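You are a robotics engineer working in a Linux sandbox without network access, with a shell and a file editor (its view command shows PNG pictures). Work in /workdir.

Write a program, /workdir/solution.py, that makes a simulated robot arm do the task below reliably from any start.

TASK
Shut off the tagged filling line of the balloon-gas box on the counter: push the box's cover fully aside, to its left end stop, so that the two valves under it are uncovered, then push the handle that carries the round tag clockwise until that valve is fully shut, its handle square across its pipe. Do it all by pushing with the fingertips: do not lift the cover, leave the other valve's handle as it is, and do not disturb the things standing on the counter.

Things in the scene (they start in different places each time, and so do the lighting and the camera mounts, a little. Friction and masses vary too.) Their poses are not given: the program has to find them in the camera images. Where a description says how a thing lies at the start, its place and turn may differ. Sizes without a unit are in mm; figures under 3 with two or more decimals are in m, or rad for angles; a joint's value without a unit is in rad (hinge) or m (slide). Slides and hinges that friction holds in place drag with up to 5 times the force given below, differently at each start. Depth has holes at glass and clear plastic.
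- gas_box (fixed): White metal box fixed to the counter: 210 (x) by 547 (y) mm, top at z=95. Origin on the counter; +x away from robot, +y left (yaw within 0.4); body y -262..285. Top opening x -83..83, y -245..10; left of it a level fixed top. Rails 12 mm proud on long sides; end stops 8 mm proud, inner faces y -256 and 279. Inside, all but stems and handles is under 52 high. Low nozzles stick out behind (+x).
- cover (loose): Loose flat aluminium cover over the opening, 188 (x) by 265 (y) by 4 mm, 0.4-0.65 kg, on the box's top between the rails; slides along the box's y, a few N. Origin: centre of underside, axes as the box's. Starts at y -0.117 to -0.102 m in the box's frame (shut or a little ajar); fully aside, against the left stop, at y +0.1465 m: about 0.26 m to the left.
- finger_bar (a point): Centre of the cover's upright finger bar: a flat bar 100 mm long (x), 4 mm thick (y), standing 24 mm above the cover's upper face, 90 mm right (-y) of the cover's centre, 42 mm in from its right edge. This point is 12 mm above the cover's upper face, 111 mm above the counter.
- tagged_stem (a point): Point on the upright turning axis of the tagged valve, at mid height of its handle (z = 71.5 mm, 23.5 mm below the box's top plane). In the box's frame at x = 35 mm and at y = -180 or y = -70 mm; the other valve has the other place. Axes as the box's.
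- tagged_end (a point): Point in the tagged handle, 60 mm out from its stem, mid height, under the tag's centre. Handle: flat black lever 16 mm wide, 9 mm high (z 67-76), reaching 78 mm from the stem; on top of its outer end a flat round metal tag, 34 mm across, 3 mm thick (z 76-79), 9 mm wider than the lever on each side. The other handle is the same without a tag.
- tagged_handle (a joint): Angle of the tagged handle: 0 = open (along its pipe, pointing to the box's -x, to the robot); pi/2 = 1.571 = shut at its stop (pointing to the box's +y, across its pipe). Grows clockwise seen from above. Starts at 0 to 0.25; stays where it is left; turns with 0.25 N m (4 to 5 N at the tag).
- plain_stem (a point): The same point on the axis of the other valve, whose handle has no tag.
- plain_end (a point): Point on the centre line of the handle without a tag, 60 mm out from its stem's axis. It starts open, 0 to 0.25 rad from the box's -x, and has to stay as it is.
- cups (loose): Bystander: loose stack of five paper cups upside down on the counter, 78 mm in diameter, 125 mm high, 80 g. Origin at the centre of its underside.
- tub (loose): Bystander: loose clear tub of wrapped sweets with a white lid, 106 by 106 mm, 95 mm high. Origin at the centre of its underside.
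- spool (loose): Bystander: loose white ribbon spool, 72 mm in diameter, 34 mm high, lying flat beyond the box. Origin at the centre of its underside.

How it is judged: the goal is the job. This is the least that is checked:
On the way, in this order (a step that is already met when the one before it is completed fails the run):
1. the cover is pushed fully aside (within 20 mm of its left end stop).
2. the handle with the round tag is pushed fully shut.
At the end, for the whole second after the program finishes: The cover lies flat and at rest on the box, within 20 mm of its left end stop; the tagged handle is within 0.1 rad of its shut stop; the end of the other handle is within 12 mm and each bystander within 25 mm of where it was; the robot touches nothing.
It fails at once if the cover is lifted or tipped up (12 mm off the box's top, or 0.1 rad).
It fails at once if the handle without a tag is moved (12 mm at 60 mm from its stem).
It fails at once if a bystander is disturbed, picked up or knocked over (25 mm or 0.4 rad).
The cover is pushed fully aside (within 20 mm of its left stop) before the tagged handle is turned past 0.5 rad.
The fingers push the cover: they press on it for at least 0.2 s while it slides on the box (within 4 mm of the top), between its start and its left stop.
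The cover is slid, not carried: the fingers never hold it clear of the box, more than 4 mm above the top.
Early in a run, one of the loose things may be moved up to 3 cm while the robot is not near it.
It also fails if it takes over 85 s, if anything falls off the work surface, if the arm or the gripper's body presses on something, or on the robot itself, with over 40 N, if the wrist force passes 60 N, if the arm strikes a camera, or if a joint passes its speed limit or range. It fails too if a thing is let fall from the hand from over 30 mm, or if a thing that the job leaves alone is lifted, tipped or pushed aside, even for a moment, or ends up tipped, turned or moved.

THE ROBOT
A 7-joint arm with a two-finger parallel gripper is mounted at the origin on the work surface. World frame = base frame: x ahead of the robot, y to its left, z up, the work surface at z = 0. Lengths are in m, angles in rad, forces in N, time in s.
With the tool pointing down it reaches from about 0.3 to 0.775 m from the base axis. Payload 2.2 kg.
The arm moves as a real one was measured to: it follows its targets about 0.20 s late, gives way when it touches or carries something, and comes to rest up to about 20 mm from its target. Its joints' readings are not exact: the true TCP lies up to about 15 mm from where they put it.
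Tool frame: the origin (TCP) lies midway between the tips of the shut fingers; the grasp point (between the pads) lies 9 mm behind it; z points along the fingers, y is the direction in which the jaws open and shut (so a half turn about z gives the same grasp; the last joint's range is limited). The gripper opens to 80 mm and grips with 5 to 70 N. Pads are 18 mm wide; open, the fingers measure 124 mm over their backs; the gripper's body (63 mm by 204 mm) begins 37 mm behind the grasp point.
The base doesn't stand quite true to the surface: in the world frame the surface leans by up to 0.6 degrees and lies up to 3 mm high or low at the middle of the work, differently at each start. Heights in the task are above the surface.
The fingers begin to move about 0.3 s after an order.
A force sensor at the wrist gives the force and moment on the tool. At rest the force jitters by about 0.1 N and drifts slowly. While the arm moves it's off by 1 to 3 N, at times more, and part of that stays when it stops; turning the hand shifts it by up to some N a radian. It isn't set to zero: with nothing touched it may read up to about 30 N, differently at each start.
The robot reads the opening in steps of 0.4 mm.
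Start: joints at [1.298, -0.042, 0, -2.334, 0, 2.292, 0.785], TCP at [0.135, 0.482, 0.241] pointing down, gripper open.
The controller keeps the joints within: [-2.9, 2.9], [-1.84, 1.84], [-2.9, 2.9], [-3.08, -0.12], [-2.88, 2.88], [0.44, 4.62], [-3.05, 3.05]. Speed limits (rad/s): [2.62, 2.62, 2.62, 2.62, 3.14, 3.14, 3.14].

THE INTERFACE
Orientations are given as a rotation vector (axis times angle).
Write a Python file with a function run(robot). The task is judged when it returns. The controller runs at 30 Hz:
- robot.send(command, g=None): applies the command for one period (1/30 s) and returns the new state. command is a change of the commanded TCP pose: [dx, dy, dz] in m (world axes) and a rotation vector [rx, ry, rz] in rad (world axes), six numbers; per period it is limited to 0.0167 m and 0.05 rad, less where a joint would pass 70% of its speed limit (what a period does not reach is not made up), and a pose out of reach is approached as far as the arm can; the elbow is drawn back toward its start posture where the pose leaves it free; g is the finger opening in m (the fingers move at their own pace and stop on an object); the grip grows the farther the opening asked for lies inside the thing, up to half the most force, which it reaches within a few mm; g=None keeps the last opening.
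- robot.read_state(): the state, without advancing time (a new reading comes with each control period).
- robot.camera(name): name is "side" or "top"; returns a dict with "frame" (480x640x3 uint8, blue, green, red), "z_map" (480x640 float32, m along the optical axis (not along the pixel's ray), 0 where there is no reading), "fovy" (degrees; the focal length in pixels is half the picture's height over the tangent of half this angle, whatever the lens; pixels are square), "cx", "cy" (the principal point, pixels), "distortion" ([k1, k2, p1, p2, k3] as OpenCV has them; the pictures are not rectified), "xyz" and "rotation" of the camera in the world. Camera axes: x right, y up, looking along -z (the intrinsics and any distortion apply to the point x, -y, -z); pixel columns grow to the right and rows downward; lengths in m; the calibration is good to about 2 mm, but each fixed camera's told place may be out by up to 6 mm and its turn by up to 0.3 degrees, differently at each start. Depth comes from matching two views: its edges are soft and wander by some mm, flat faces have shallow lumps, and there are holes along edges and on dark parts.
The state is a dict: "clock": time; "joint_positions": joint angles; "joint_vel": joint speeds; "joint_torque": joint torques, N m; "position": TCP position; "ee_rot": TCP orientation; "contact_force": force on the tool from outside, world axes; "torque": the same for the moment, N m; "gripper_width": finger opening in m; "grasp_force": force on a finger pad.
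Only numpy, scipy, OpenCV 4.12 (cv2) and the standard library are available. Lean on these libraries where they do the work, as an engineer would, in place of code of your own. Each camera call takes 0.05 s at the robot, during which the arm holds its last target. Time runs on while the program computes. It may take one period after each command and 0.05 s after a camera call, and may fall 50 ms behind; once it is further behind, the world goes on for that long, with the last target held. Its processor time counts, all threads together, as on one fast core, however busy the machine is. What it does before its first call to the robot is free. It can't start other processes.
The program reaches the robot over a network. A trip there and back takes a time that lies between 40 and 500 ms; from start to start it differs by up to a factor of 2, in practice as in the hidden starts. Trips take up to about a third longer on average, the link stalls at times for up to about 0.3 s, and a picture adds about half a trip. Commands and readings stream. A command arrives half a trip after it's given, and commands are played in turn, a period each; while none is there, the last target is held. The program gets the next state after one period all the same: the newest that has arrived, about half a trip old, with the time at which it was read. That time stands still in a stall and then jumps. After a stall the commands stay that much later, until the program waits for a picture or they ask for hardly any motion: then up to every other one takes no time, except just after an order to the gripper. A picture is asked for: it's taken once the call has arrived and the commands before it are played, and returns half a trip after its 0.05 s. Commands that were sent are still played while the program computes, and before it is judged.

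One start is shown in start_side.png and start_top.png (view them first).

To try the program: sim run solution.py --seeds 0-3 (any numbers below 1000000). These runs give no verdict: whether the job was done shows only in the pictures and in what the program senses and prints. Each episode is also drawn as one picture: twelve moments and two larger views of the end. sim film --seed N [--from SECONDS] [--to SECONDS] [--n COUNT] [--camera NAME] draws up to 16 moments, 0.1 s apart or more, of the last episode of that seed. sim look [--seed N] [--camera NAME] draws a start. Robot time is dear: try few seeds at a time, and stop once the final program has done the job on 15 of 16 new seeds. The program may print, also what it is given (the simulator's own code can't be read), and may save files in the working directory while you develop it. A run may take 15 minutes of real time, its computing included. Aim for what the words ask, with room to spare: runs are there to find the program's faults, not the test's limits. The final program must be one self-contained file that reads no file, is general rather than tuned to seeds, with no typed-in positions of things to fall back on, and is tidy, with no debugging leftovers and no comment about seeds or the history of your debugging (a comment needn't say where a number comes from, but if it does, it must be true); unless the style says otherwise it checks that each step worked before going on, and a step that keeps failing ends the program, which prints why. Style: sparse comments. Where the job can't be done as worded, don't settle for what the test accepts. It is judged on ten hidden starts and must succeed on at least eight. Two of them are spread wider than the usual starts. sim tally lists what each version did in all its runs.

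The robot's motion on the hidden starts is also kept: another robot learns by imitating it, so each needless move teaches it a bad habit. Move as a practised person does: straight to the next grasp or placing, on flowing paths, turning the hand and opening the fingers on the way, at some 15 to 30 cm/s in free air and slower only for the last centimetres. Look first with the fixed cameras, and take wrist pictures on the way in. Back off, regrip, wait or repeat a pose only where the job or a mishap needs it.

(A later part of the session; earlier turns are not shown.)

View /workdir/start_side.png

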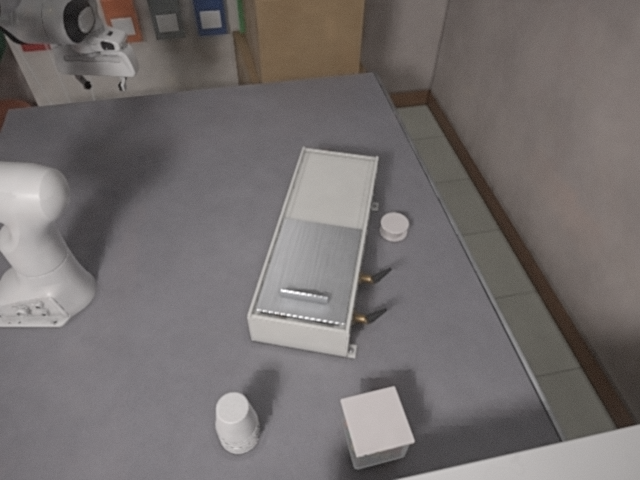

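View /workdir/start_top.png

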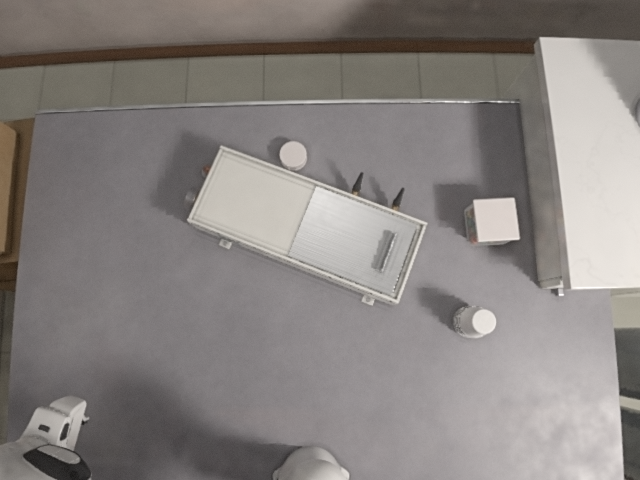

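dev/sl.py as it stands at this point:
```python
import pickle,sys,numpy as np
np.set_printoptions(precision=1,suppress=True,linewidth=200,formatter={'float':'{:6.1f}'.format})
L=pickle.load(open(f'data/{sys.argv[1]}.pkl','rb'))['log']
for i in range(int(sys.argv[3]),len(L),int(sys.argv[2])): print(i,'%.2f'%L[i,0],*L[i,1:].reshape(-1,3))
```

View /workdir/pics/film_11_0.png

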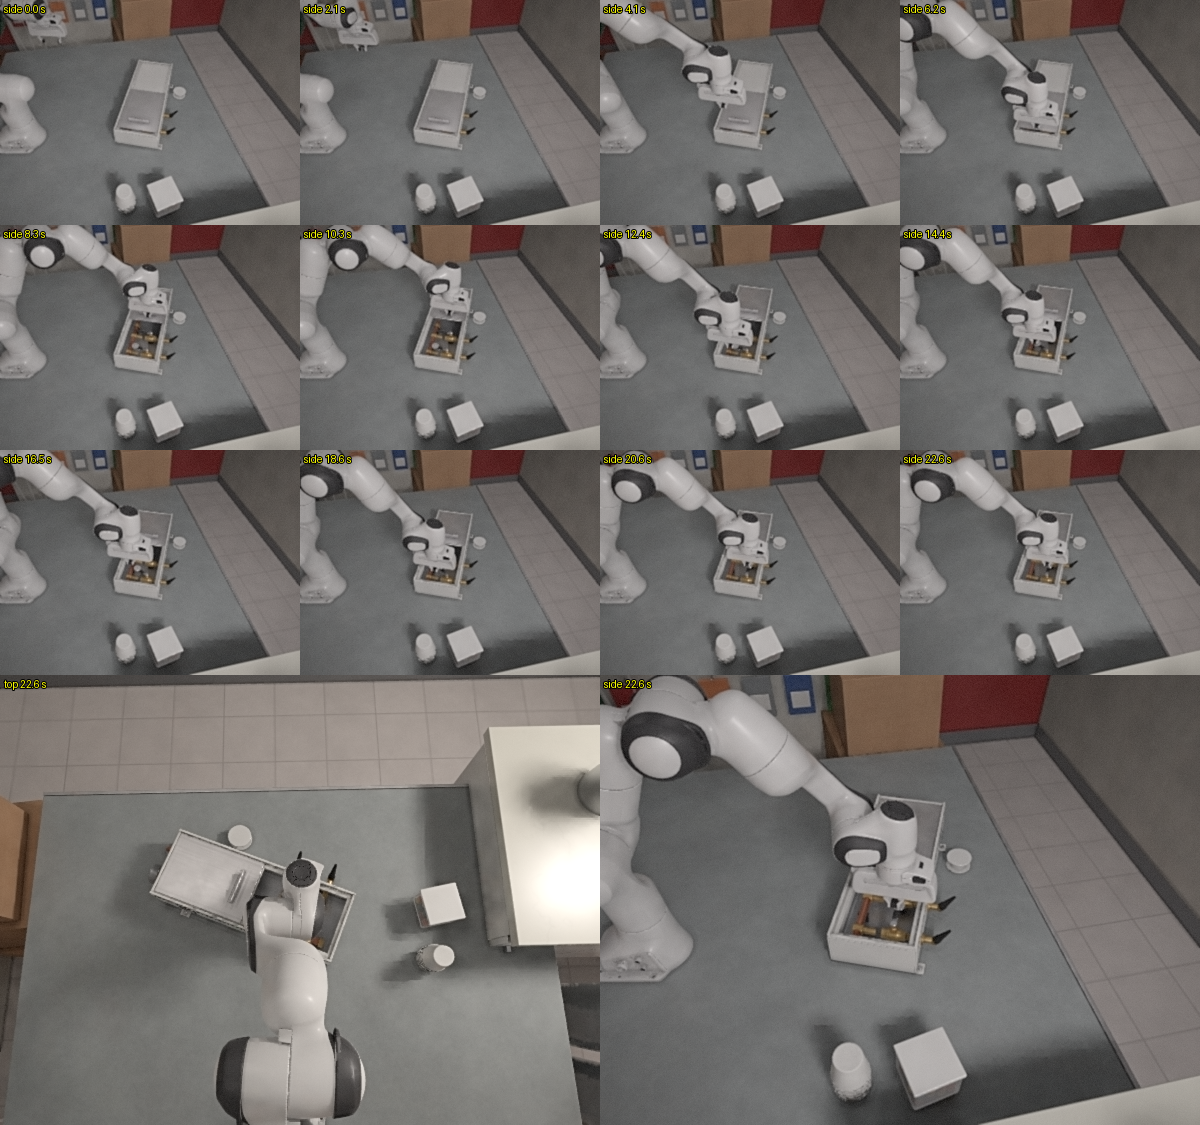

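```bash
cd /workdir; python3 dev/sl.py run_3495_370 1 358 | head -16|cut -c1-140; echo; python3 dev/sl.py run_3495_370 1 488 | head -30|cut -c1-140; echo;python3 dev/sl.py run_3420_190 1 366 | head -16|cut -c1-140; echo; python3 dev/sl.py run_3420_190 2 520 | head -40|cut -c1-140;echo; python3 dev/sl.py run_3420_190 2 710 | head -32|cut -c1-140
```

```text
358 13.80 [ -32.8 -167.3   69.0] [ -36.7 -192.1   70.7] [   1.0    2.6    0.0] [   0.9    6.1   -1.5] [  -0.6    0.5   -0.4] [   1.5    1.9 
359 13.83 [ -32.5 -166.6   69.0] [ -36.7 -190.9   70.7] [   1.2    2.9    0.0] [   1.4    6.1   -1.1] [  -0.6    0.5   -0.4] [   1.5    1.9 
360 13.87 [ -32.2 -165.7   69.0] [ -36.7 -189.5   70.7] [   1.4    3.1   -0.0] [   1.7    5.5   -1.5] [  -0.6    0.5   -0.4] [   1.5    1.9 
361 13.88 [ -31.7 -164.8   69.0] [ -36.6 -188.8   70.7] [   1.5    3.3    0.0] [   1.5    5.5   -1.1] [  -0.6    0.5   -0.4] [   1.5    1.9 
362 13.92 [ -31.3 -164.0   69.0] [ -36.6 -187.3   70.7] [   1.7    3.5    0.0] [   1.5    6.2   -1.0] [  -0.7    0.5   -0.4] [   1.5    1.9 
363 13.95 [ -30.9 -163.0   69.0] [ -36.5 -185.8   70.7] [   1.9    3.7    0.0] [   2.2    5.8   -1.4] [  -0.7    0.5   -0.3] [   1.5    1.9 
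364 14.01 [ -30.3 -161.9   69.0] [ -35.8 -182.0   70.8] [   2.0    3.8    0.0] [   0.1    3.3   -0.3] [  -0.6    0.5   -0.3] [   1.5    1.9 
365 14.04 [ -29.4 -160.3   69.0] [ -35.3 -179.7   70.8] [   2.0    3.5    0.0] [   0.4    3.4   -0.3] [  -0.6    0.4   -0.2] [   1.5    1.9 
366 14.07 [ -28.4 -158.6   69.0] [ -35.0 -178.0   70.7] [   2.0    3.3    0.0] [   0.7    4.3   -0.8] [  -0.6    0.4   -0.2] [   1.5    1.9 
367 14.10 [ -27.3 -157.0   69.0] [ -34.5 -175.7   72.4] [   2.0    3.0   -0.0] [  27.5    3.7  -60.8] [  -0.5    0.3   -0.1] [   1.5    1.9 
368 14.15 [ -27.6 -157.6   69.1] [ -31.6 -170.7   80.1] [   2.0    2.9   -0.0] [   0.0   -0.4   -2.9] [  -0.2   -0.2   -0.0] [   1.5    1.9 
369 14.18 [ -28.2 -159.1   69.4] [ -30.1 -167.6   82.5] [   1.8    2.7   -0.0] [  -0.5    0.1   -2.9] [  -0.1   -0.4    0.1] [   1.5    1.9 
370 14.22 [ -29.1 -161.4   69.7] [ -29.2 -164.8   83.2] [   1.6    2.4   -0.0] [  -1.2    0.0   -1.5] [  -0.1   -0.5    0.1] [   1.5    1.9 
371 14.25 [ -30.3 -164.1   70.2] [ -29.0 -162.4   82.7] [   1.3    2.0   -0.0] [  -0.9   -0.2   -1.0] [  -0.0   -0.5    0.2] [   1.5    1.9 
372 14.28 [ -31.5 -167.2   70.7] [ -29.2 -160.3   81.5] [   1.0    1.5   -0.0] [  -0.5    0.1   -0.6] [  -0.0   -0.5    0.2] [   1.5    1.9 
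373 14.29 [ -32.7 -170.2   71.2] [ -29.3 -159.9   81.1] [   0.7    1.1   -0.0] [  -0.4   -0.3   -0.6] [  -0.0   -0.4    0.3] [   1.5    1.9 

488 18.62 [ -15.2 -143.9   69.0] [ -28.6 -161.4   66.1] [   2.4    1.9    0.0] [   2.9    4.3   -0.2] [  -0.6    0.8   -0.2] [   3.0    2.2 
489 18.65 [ -14.0 -142.9   69.0] [ -27.9 -160.2   66.1] [   2.4    1.8    0.0] [   2.8    4.2    0.2] [  -0.6    0.8   -0.2] [   3.0    2.2 
490 18.68 [ -12.8 -142.1   69.0] [ -27.4 -159.4   66.2] [   2.5    1.7    0.0] [   2.2    4.0   -0.1] [  -0.6    0.8   -0.2] [   3.0    2.2 
491 18.70 [ -11.7 -141.3   69.0] [ -26.9 -158.6   66.2] [   2.5    1.7   -0.0] [   2.2    4.5    0.1] [  -0.6    0.8   -0.2] [   3.0    2.2 
492 18.73 [ -10.6 -140.6   69.0] [ -26.2 -157.5   66.2] [   2.7    1.7    0.0] [   2.8    4.2    0.1] [  -0.6    0.8   -0.2] [   3.0    2.2 
493 18.76 [  -9.6 -139.9   69.0] [ -25.7 -156.8   66.3] [   2.8    1.7    0.0] [   2.6    4.2   -0.2] [  -0.6    0.8   -0.2] [   3.0    2.2 
494 18.78 [  -8.5 -139.3   69.0] [ -25.1 -156.1   66.3] [   3.0    1.7    0.0] [   2.7    3.9   -0.2] [  -0.6    0.8   -0.2] [   3.0    2.2 
495 18.82 [  -7.6 -138.7   69.0] [ -24.4 -155.1   66.3] [   3.2    1.8   -0.0] [   3.1    3.6    0.3] [  -0.6    0.7   -0.1] [   3.0    2.2 
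496 18.85 [  -6.5 -138.2   69.0] [ -23.6 -154.1   66.4] [   3.3    1.8    0.0] [   2.8    4.2    0.5] [  -0.6    0.7   -0.1] [   3.0    2.2 
497 18.88 [  -5.5 -137.6   69.0] [ -22.8 -153.1   66.4] [   3.5    1.8   -0.0] [   2.3    3.9    0.5] [  -0.6    0.7   -0.1] [   3.0    2.2 
498 18.92 [  -4.4 -137.1   69.0] [ -22.0 -152.1   66.5] [   3.7    1.8    0.0] [   2.4    3.9    0.6] [  -0.5    0.7   -0.1] [   3.0    2.2 
499 18.95 [  -3.5 -136.7   69.0] [ -21.1 -151.2   66.5] [   3.8    1.7   -0.0] [   2.7    3.9    1.2] [  -0.5    0.6   -0.1] [   3.0    2.2 
500 18.98 [  -3.0 -136.5   69.0] [ -20.2 -150.3   66.5] [   3.9    1.8    0.0] [   2.9    4.3    1.2] [  -0.5    0.6   -0.1] [   3.0    2.2 
501 19.05 [  -2.3 -136.2   69.0] [ -18.4 -148.5   66.5] [   4.1    1.8    0.0] [   2.6    4.1    1.1] [  -0.6    0.6   -0.1] [   3.0    2.2 
502 19.08 [  -1.3 -135.7   69.0] [ -17.4 -147.6   66.5] [   4.0    1.7    0.0] [   3.4    3.9    1.3] [  -0.6    0.6   -0.1] [   3.0    2.2 
503 19.11 [  -0.3 -135.3   69.0] [ -16.6 -146.9   66.5] [   4.1    1.6    0.0] [   3.4    3.7    0.8] [  -0.6    0.6   -0.1] [   3.0    2.2 
504 19.14 [   0.5 -135.0   69.0] [ -15.6 -146.1   66.5] [   4.1    1.5    0.0] [   3.7    3.9    1.1] [  -0.6    0.6   -0.1] [   3.0    2.2 
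505 19.17 [   1.4 -134.7   69.0] [ -14.8 -145.4   66.5] [   4.2    1.5    0.0] [   3.7    3.4    1.0] [  -0.6    0.6   -0.1] [   3.0    2.2 
506 19.19 [   2.2 -134.4   69.0] [ -13.9 -144.8   66.6] [   4.3    1.4    0.0] [   2.7    1.9    0.5] [  -0.6    0.6   -0.1] [   3.0    2.2 
507 19.23 [   2.9 -134.2   69.0] [ -12.1 -143.4   67.0] [   4.4    1.4    0.0] [   7.2    2.8  -12.8] [  -0.5    0.5   -0.0] [   3.0    2.2 
508 19.28 [   3.9 -134.0   69.0] [  -7.6 -140.2   70.8] [   4.5    0.9    0.0] [   2.5    2.1    1.9] [  -0.4    0.0    0.0] [   3.0    2.2 
509 19.32 [   6.0 -134.0   69.0] [  -6.2 -138.9   71.9] [   4.1    0.0    0.0] [   3.3    2.7    0.1] [  -0.4    0.0    0.1] [   3.0    2.2 
510 19.33 [   7.9 -134.0   69.0] [  -5.7 -138.5   72.1] [   3.7    0.0    0.0] [   3.6    2.9    0.6] [  -0.4    0.1    0.1] [   3.0    2.2 
511 19.37 [   9.3 -134.0   69.0] [  -2.9 -136.7   75.0] [   3.4    0.0    0.0] [   5.4    3.7  -20.1] [  -0.2   -0.3    0.1] [   3.0    2.2 
512 19.40 [  11.1 -134.0   69.0] [   0.8 -134.6   79.3] [   3.1    0.0    0.0] [  -1.1    0.3   -1.8] [  -0.1   -0.7    0.1] [   3.0    2.2 
513 19.46 [  13.4 -134.0   69.0] [   5.1 -132.0   82.5] [   2.4    0.0    0.0] [  -0.8   -0.5   -1.6] [   0.0   -1.1    0.1] [   3.0    2.2 
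514 19.49 [  15.7 -134.0   69.0] [   6.6 -131.2   82.6] [   1.8    0.0    0.0] [  -1.1   -0.3   -1.1] [   0.1   -1.2    0.1] [   3.0    2.2 
515 19.51 [  17.6 -134.0   69.0] [   7.1 -130.8   82.3] [   1.4    0.0    0.0] [  -1.0   -0.2   -1.0] [   0.1   -1.2    0.1] [   3.0    2.2 
516 19.54 [  19.4 -134.0   69.0] [   7.9 -130.4   81.3] [   1.0    0.0    0.0] [  -0.8   -0.3   -0.8] [   0.1   -1.1    0.1] [   3.0    2.2 
517 19.57 [  20.9 -134.0   69.0] [   8.6 -130.2   79.9] [   0.8    0.0    0.0] [  -0.9   -0.4   -0.5] [   0.0   -1.1    0.1] [   3.0    2.2 

366 14.18 [ -29.9  -51.2   69.0] [ -34.4  -73.7   69.3] [   5.4    9.7    0.0] [   4.1   12.0   -1.9] [  -0.7    0.1   -0.3] [   2.1    2.1 
367 14.22 [ -29.3  -50.1   69.0] [ -34.2  -72.4   69.3] [   5.6    9.7   -0.0] [   4.9   11.5   -1.5] [  -0.7    0.1   -0.3] [   2.1    2.1 
368 14.26 [ -28.6  -49.0   69.0] [ -34.0  -70.6   69.3] [   5.9    9.7    0.0] [   5.2   11.5   -2.0] [  -0.7    0.1   -0.3] [   2.1    2.1 
369 14.29 [ -27.9  -47.8   69.0] [ -33.8  -69.1   69.3] [   6.2    9.6   -0.0] [   4.5   10.8   -1.7] [  -0.7    0.1   -0.2] [   2.1    2.1 
370 14.32 [ -27.0  -46.5   69.0] [ -33.6  -67.5   69.3] [   6.4    9.4    0.0] [   3.9   11.0   -1.2] [  -0.6    0.1   -0.2] [   2.1    2.1 
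371 14.33 [ -26.2  -45.3   69.0] [ -33.6  -67.2   69.3] [   6.7    9.2    0.0] [   4.0   11.4   -1.1] [  -0.6    0.1   -0.2] [   2.1    2.1 
372 14.36 [ -25.4  -44.3   69.0] [ -33.2  -65.8   69.5] [   6.9    9.2    0.0] [   2.9    5.8   -1.6] [  -0.6    0.1   -0.2] [   2.1    2.1 
373 14.39 [ -24.7  -43.3   69.0] [ -32.1  -63.2   70.0] [   7.2    9.1    0.0] [   3.1   10.7   -0.3] [  -0.5   -0.0   -0.1] [   2.1    2.1 
374 14.43 [ -23.6  -42.0   69.0] [ -31.0  -60.4   70.7] [   7.4    8.8    0.0] [   1.4   10.9    1.5] [  -0.5   -0.1   -0.0] [   2.1    2.1 
375 14.44 [ -22.2  -40.4   69.0] [ -30.4  -58.9   71.0] [   7.5    8.4    0.0] [   1.9    5.4    1.0] [  -0.5   -0.2    0.0] [   2.1    2.1 
376 14.47 [ -20.9  -39.0   69.0] [ -29.1  -56.0   71.5] [   7.7    7.9    0.0] [   2.1    5.1    0.4] [  -0.4   -0.3    0.1] [   2.1    2.1 
377 14.53 [ -19.3  -37.4   69.0] [ -26.6  -50.1   78.0] [   7.7    7.4    0.0] [   3.2    1.5   -1.3] [  -0.3   -0.4    0.4] [   2.1    2.1 
378 14.57 [ -16.7  -35.1   69.0] [ -24.7  -46.0   81.2] [   7.4    6.3    0.0] [   0.9    0.0   -1.9] [  -0.2   -0.6    0.6] [   2.1    2.1 
379 14.60 [ -13.8  -32.8   69.0] [ -22.2  -41.4   82.9] [   7.0    5.2    0.0] [  -1.2   -0.3   -1.3] [  -0.1   -0.8    0.7] [   2.1    2.1 
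380 14.63 [ -10.4  -30.5   69.0] [ -20.4  -36.8   83.3] [   6.3    4.0    0.0] [  -0.5   -0.9   -1.5] [  -0.0   -1.0    0.8] [   2.1    2.1 
381 14.67 [  -7.0  -28.4   69.0] [ -19.0  -32.5   83.0] [   5.4    2.9    0.0] [  -0.6   -0.6   -1.2] [   0.0   -1.0    0.9] [   2.1    2.1 

520 19.78 [ -41.7  -71.5   69.0] [ -45.1  -73.1   91.9] [   0.0    0.0    0.0] [  -0.1    0.9   -0.7] [   0.2    0.2   -0.0] [  -2.8   -0.2 
522 19.85 [ -41.7  -71.5   69.0] [ -45.9  -73.0   87.6] [   0.5    0.7    0.0] [   0.1   -0.7    0.8] [   0.2    0.2   -0.0] [  -2.6   -0.1 
524 19.93 [ -41.5  -71.2   69.0] [ -46.5  -72.9   82.9] [   0.8    1.1    0.0] [   0.3   -0.9    0.9] [   0.2    0.2   -0.0] [  -2.3   -0.0 
526 20.01 [ -40.2  -69.4   69.0] [ -46.9  -72.9   78.0] [   1.0    1.4    0.0] [   0.2   -1.0    0.6] [   0.2    0.2   -0.0] [  -2.0    0.1 
528 20.07 [ -38.8  -67.4   69.0] [ -47.1  -72.9   74.2] [   1.1    1.6    0.0] [   0.7   -1.1    0.4] [   0.2    0.2   -0.0] [  -1.6    0.2 
530 20.14 [ -37.2  -65.2   69.0] [ -47.4  -72.9   70.7] [   1.2    1.7    0.0] [   0.1   -1.5    0.4] [   0.1    0.2   -0.0] [  -1.2    0.3 
532 20.20 [ -35.6  -62.9   69.0] [ -47.6  -72.9   68.2] [   1.3    1.8    0.0] [   0.0   -1.6    0.2] [   0.1    0.2   -0.0] [  -0.9    0.4 
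534 20.27 [ -34.1  -60.6   69.0] [ -47.7  -72.9   66.2] [   0.8    2.2    0.0] [  -0.0   -1.2    0.8] [   0.1    0.2   -0.0] [  -0.5    0.5 
536 20.34 [ -33.1  -57.9   69.0] [ -47.6  -72.9   65.5] [   0.9    2.2    0.0] [  -0.1   -1.1    1.0] [   0.1    0.2   -0.0] [  -0.1    0.6 
538 20.40 [ -32.0  -55.3   69.0] [ -47.3  -72.7   65.7] [   1.0    2.2    0.0] [   0.8   -0.7    1.2] [   0.1    0.2   -0.0] [   0.1    0.6 
540 20.45 [ -30.9  -53.2   69.0] [ -45.9  -72.0   66.3] [   1.2    2.5   -0.0] [  -0.1   -0.3    1.3] [   0.1    0.0    0.0] [   0.1    0.6 
542 20.53 [ -29.9  -51.1   69.0] [ -42.3  -69.0   67.6] [   1.5    2.7    0.0] [  -0.3   -0.7   -0.2] [   0.1   -0.2    0.0] [   0.1    0.6 
544 20.61 [ -28.2  -48.3   69.0] [ -39.4  -65.1   68.5] [   1.6    2.5    0.0] [   0.7   -0.2    0.6] [   0.1   -0.2    0.1] [   0.1    0.6 
546 20.68 [ -25.9  -44.9   69.0] [ -37.0  -61.4   69.0] [   1.4    2.0    0.0] [   0.2   -0.9   -0.1] [   0.1   -0.2    0.1] [   0.1    0.6 
548 20.74 [ -23.2  -41.5   69.0] [ -35.2  -57.7   69.0] [   1.2    1.3    0.0] [   1.7    1.4   -1.0] [   0.1   -0.1    0.2] [   0.1    0.6 
550 20.79 [ -20.5  -38.6   69.0] [ -34.3  -56.0   69.3] [   0.9    0.9   -0.0] [   2.6    2.5   -2.8] [   0.1   -0.0    0.1] [   0.1    0.6 
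552 20.84 [ -18.3  -36.5   69.0] [ -33.7  -55.3   69.8] [   1.0    0.9   -0.0] [   1.7    1.7   -0.1] [   0.1    0.0    0.1] [   0.1    0.6 
554 20.89 [ -16.8  -35.2   69.0] [ -33.1  -54.5   70.1] [   1.4    1.2    0.0] [   2.0    2.0    0.7] [   0.1    0.1    0.1] [   0.1    0.6 
556 21.01 [ -15.5  -34.1   69.0] [ -31.7  -52.2   69.8] [   1.9    1.5    0.0] [   3.0    3.6   -1.5] [   0.1    0.2   -0.0] [   0.1    0.6 
558 21.08 [ -13.9  -32.9   69.0] [ -30.9  -51.2   70.1] [   2.3    1.7    0.0] [  17.6    4.6  -34.0] [   0.1    0.3   -0.1] [   0.1    0.6 
560 21.12 [ -12.6  -31.9   69.0] [ -29.3  -50.5   75.7] [   2.9    2.0    0.0] [   1.5   -0.1   -2.8] [   0.1    0.2   -0.1] [   0.1    0.6 
562 21.21 [ -10.9  -30.8   69.0] [ -23.6  -46.4   82.7] [   3.4    2.2    0.0] [  -0.1   -0.6   -0.9] [   0.1   -0.3   -0.0] [   0.1    0.6 
564 21.27 [  -7.3  -28.6   69.0] [ -21.1  -41.2   81.5] [   3.0    1.7    0.0] [  -0.4   -1.5    0.0] [   0.1   -0.4    0.1] [   0.1    0.6 
566 21.34 [  -3.0  -26.5   69.0] [ -19.6  -36.5   78.0] [   2.3    1.1   -0.0] [   8.8    5.0  -24.8] [   0.0   -0.2    0.2] [   0.1    0.6 
568 21.39 [   0.7  -25.0   69.0] [ -18.6  -35.7   79.0] [   1.9    0.7    0.0] [   0.6   -0.8   -0.7] [  -0.1   -0.1    0.1] [   0.1    0.6 
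570 21.48 [   2.5  -24.3   69.0] [ -15.9  -33.7   78.4] [   1.8    0.6   -0.0] [   9.8    4.0  -15.9] [  -0.1   -0.2    0.2] [   0.1    0.6 
572 21.54 [   4.3  -24.0   69.0] [ -15.2  -33.4   78.9] [   2.0    0.3   -0.0] [  -0.1   -0.6   -0.5] [  -0.1   -0.0    0.1] [   0.1    0.6 
574 21.62 [   5.6  -24.0   69.0] [ -13.6  -32.4   78.6] [   2.4    0.0    0.0] [   9.9    3.5  -10.7] [  -0.1    0.0    0.1] [   0.1    0.6 
576 21.68 [   6.3  -24.0   69.0] [ -12.4  -31.9   78.9] [   3.0    0.0    0.0] [   0.7   -0.4   -0.6] [  -0.1    0.0    0.1] [   0.1    0.6 
578 21.73 [   7.2  -24.0   69.0] [ -11.0  -30.9   78.5] [   3.5    0.0    0.0] [  11.8    3.5  -15.3] [  -0.1    0.1    0.1] [   0.1    0.6 
580 21.78 [   7.7  -24.0   69.0] [  -9.6  -30.6   79.0] [   4.2    0.0    0.0] [   0.0   -0.4   -0.6] [  -0.1    0.2    0.0] [   0.1    0.6 
582 21.87 [   8.7  -24.0   69.0] [  -7.0  -29.3   78.9] [   4.7    0.0    0.0] [   5.8    1.5   -5.1] [  -0.1    0.3   -0.0] [   0.1    0.6 
584 21.92 [   9.9  -24.0   69.0] [  -4.6  -28.6   78.9] [   5.1    0.0    0.0] [   0.9   -0.7   -1.1] [  -0.1    0.2    0.0] [   0.1    0.6 
586 21.98 [  11.7  -24.0   69.0] [  -2.8  -27.7   78.7] [   5.2    0.0    0.0] [   6.5    1.4   -5.3] [  -0.1    0.4    0.0] [   0.1    0.6 
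588 22.06 [  13.7  -24.0   69.0] [   0.3  -27.0   78.3] [   5.2    0.0    0.0] [  13.0    0.6  -19.0] [  -0.2    0.3    0.0] [   0.1    0.6 
590 22.15 [  16.0  -24.0   69.0] [   2.5  -26.4   78.6] [   5.0    0.0    0.0] [   2.2   -0.7   -3.9] [  -0.2    0.3    0.1] [   0.1    0.6 
592 22.21 [  18.3  -24.0   69.0] [   3.3  -26.1   78.6] [   4.9    0.0    0.0] [   5.4   -0.1   -4.6] [  -0.1    0.4    0.1] [   0.1    0.6 
594 22.27 [  20.0  -24.0   69.0] [   5.0  -25.9   78.2] [   5.0    0.0    0.0] [  14.1   -0.2  -20.5] [  -0.2    0.4    0.1] [   0.1    0.6 
596 22.34 [  21.8  -24.0   69.0] [   5.7  -25.8   78.5] [   5.1    0.0    0.0] [   6.6   -0.5   -7.6] [  -0.1    0.4    0.0] [   0.1    0.6 
598 22.41 [  23.2  -24.0   69.0] [   6.1  -25.7   78.5] [   5.4    0.0    0.0] [   9.4   -0.4   -8.6] [  -0.1    0.5    0.0] [   0.1    0.6 

710 26.68 [ -40.1  -63.2   69.0] [ -43.4  -64.1   88.6] [   0.3    0.3    0.0] [   0.1   -0.0    0.7] [   0.1    0.2   -0.0] [  -2.1    0.8 
712 26.74 [ -40.1  -63.2   69.0] [ -44.0  -64.1   84.6] [   0.7    0.7    0.0] [   0.2    0.0    0.4] [   0.1    0.2   -0.0] [  -1.8    0.9 
714 26.80 [ -38.9  -61.9   69.0] [ -44.3  -64.1   81.3] [   0.9    1.0   -0.0] [   0.3    0.1    0.3] [   0.1    0.2   -0.0] [  -1.6    1.0 
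716 26.80 [ -37.2  -60.0   69.0] [ -44.3  -64.1   81.3] [   1.1    1.2    0.0] [   0.3    0.1    0.3] [   0.1    0.2   -0.0] [  -1.3    1.0 
718 26.91 [ -35.3  -58.1   69.0] [ -44.7  -64.1   75.1] [   1.2    1.3    0.0] [   0.1   -0.2    0.4] [   0.1    0.2   -0.0] [  -1.0    1.1 
720 27.00 [ -33.5  -56.1   69.0] [ -45.1  -64.0   70.5] [   1.3    1.4   -0.0] [  -0.4   -0.4    0.7] [   0.1    0.2   -0.1] [  -0.7    1.1 
722 27.07 [ -31.6  -54.1   69.0] [ -45.3  -64.0   68.0] [   1.3    1.6    0.0] [  -0.3   -0.3    0.6] [   0.1    0.2   -0.1] [  -0.4    1.2 
724 27.14 [ -30.2  -51.7   69.0] [ -45.3  -64.0   66.5] [   1.0    1.9    0.0] [  -0.2    0.2    1.0] [   0.1    0.2   -0.1] [  -0.0    1.3 
726 27.20 [ -28.8  -49.2   69.0] [ -45.2  -64.1   66.2] [   1.1    1.8   -0.0] [  -0.2    0.2    0.9] [   0.1    0.2   -0.1] [   0.1    1.3 
728 27.27 [ -27.4  -47.0   69.0] [ -44.6  -63.9   66.5] [   1.3    2.0    0.0] [   0.5    0.0    1.1] [   0.1    0.1   -0.0] [   0.1    1.3 
730 27.31 [ -26.3  -45.5   69.0] [ -43.3  -63.5   67.1] [   1.7    2.4    0.0] [   0.3    0.4    0.8] [   0.1    0.0    0.0] [   0.1    1.3 
732 27.35 [ -25.2  -44.0   69.0] [ -41.7  -62.6   67.8] [   2.1    2.7   -0.0] [   0.1    0.1    0.3] [   0.0   -0.1   -0.0] [   0.1    1.3 
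734 27.42 [ -24.0  -42.5   69.0] [ -39.0  -60.2   68.8] [   2.5    3.1    0.0] [  -0.3    0.0    0.3] [   0.0   -0.1    0.0] [   0.1    1.3 
736 27.48 [ -22.2  -40.4   69.0] [ -36.3  -57.0   69.6] [   2.7    3.0    0.0] [   0.0    0.1    0.6] [   0.0   -0.2    0.0] [   0.1    1.3 
738 27.61 [ -19.9  -38.0   69.0] [ -32.1  -50.7   69.9] [   2.8    2.7    0.0] [  -0.3    0.2   -0.0] [   0.0   -0.1    0.1] [   0.1    1.3 
740 27.67 [ -16.0  -34.5   69.0] [ -30.7  -48.3   69.8] [   2.2    1.8    0.0] [   1.4    2.7   -1.2] [   0.0   -0.1    0.1] [   0.1    1.3 
742 27.73 [ -12.8  -32.0   69.0] [ -29.8  -47.0   69.9] [   1.9    1.3   -0.0] [   2.5    2.7   -0.9] [   0.0    0.1    0.1] [   0.1    1.3 
744 27.80 [ -10.5  -30.5   69.0] [ -29.1  -46.4   70.1] [   2.0    1.3    0.0] [   2.2    2.5    0.1] [   0.1    0.1    0.0] [   0.1    1.3 
746 27.87 [  -8.8  -29.4   69.0] [ -28.0  -45.4   70.2] [   2.5    1.5    0.0] [   2.5    2.7    0.4] [   0.1    0.2    0.0] [   0.1    1.3 
748 27.94 [  -7.2  -28.5   69.0] [ -26.4  -43.9   73.5] [   3.0    1.7    0.0] [   0.2    5.9  -20.8] [   0.1    0.1    0.0] [   0.1    1.3 
750 28.00 [  -5.2  -27.5   69.0] [ -21.2  -41.9   81.5] [   3.4    1.7   -0.0] [  -0.1    1.1   -2.4] [   0.0   -0.5    0.1] [   0.1    1.3 
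752 28.07 [  -2.1  -26.1   69.0] [ -17.6  -37.9   83.1] [   3.2    1.4    0.0] [  -0.9    0.2   -0.7] [   0.0   -0.8    0.2] [   0.1    1.3 
754 28.13 [   0.6  -25.0   69.0] [ -15.9  -33.5   80.7] [   2.7    1.0    0.0] [  -0.9   -0.6   -0.2] [   0.1   -0.7    0.3] [   0.1    1.3 
756 28.21 [   3.6  -24.0   69.0] [ -14.4  -30.5   78.3] [   2.3    0.6   -0.0] [   9.3    4.3  -13.8] [  -0.0   -0.5    0.2] [   0.1    1.3 
758 28.25 [   5.8  -24.0   69.0] [ -13.4  -30.1   79.3] [   2.2    0.0    0.0] [   0.1    0.4   -0.4] [  -0.0   -0.4    0.2] [   0.1    1.3 
760 28.32 [   7.3  -24.0   69.0] [ -10.7  -28.8   78.7] [   2.5    0.0    0.0] [   3.0    1.9   -5.5] [  -0.0   -0.5    0.2] [   0.1    1.3 
762 28.41 [   8.8  -24.0   69.0] [  -9.0  -28.3   79.2] [   2.8    0.0    0.0] [   0.4    0.7    0.2] [  -0.0   -0.3    0.2] [   0.1    1.3 
764 28.43 [   9.8  -24.0   69.0] [  -8.3  -28.0   79.1] [   3.2    0.0    0.0] [   0.4    0.6   -0.2] [  -0.0   -0.3    0.2] [   0.1    1.3 
766 28.49 [  10.6  -24.0   69.0] [  -6.6  -27.0   78.7] [   3.8    0.0    0.0] [   9.5    3.9  -11.3] [  -0.1   -0.2    0.1] [   0.1    1.3 
768 28.58 [  11.9  -24.0   69.0] [  -3.5  -26.1   78.7] [   4.1    0.0    0.0] [   8.0    3.5  -11.2] [  -0.1   -0.3    0.1] [   0.1    1.3 
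770 28.65 [  13.5  -24.0   69.0] [  -2.8  -25.8   79.1] [   4.3    0.0    0.0] [   1.3    0.6   -0.4] [  -0.1    0.0    0.1] [   0.1    1.3 
772 28.71 [  14.9  -24.0   69.0] [  -0.3  -25.2   78.5] [   4.6    0.0    0.0] [  11.7    1.9  -15.6] [  -0.1   -0.1    0.1] [   0.1    1.3 
Traceback (most recent call last):
  File "/workdir/dev/sl.py", line 4, in <module>
    for i in range(int(sys.argv[3]),len(L),int(sys.argv[2])): print(i,'%.2f'%L[i,0],*L[i,1:].reshape(-1,3))
                                                              ~~~~~^^^^^^^^^^^^^^^^^^^^^^^^^^^^^^^^^^^^^^^^
BrokenPipeError: [Errno 32] Broken pipe
Exception ignored on flushing sys.stdout:
BrokenPipeError: [Errno 32] Broken pipe
Traceback (most recent call last):
  File "/workdir/dev/sl.py", line 4, in <module>
    for i in range(int(sys.argv[3]),len(L),int(sys.argv[2])): print(i,'%.2f'%L[i,0],*L[i,1:].reshape(-1,3))
                                                              ~~~~~^^^^^^^^^^^^^^^^^^^^^^^^^^^^^^^^^^^^^^^^
BrokenPipeError: [Errno 32] Broken pipe
Traceback (most recent call last):
  File "/workdir/dev/sl.py", line 4, in <module>
    for i in range(int(sys.argv[3]),len(L),int(sys.argv[2])): print(i,'%.2f'%L[i,0],*L[i,1:].reshape(-1,3))
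                                                              ~~~~~^^^^^^^^^^^^^^^^^^^^^^^^^^^^^^^^^^^^^^^^
BrokenPipeError: [Errno 32] Broken pipe
Exception ignored on flushing sys.stdout:
BrokenPipeError: [Errno 32] Broken pipe
```

View /workdir/pics/part_0_0.png

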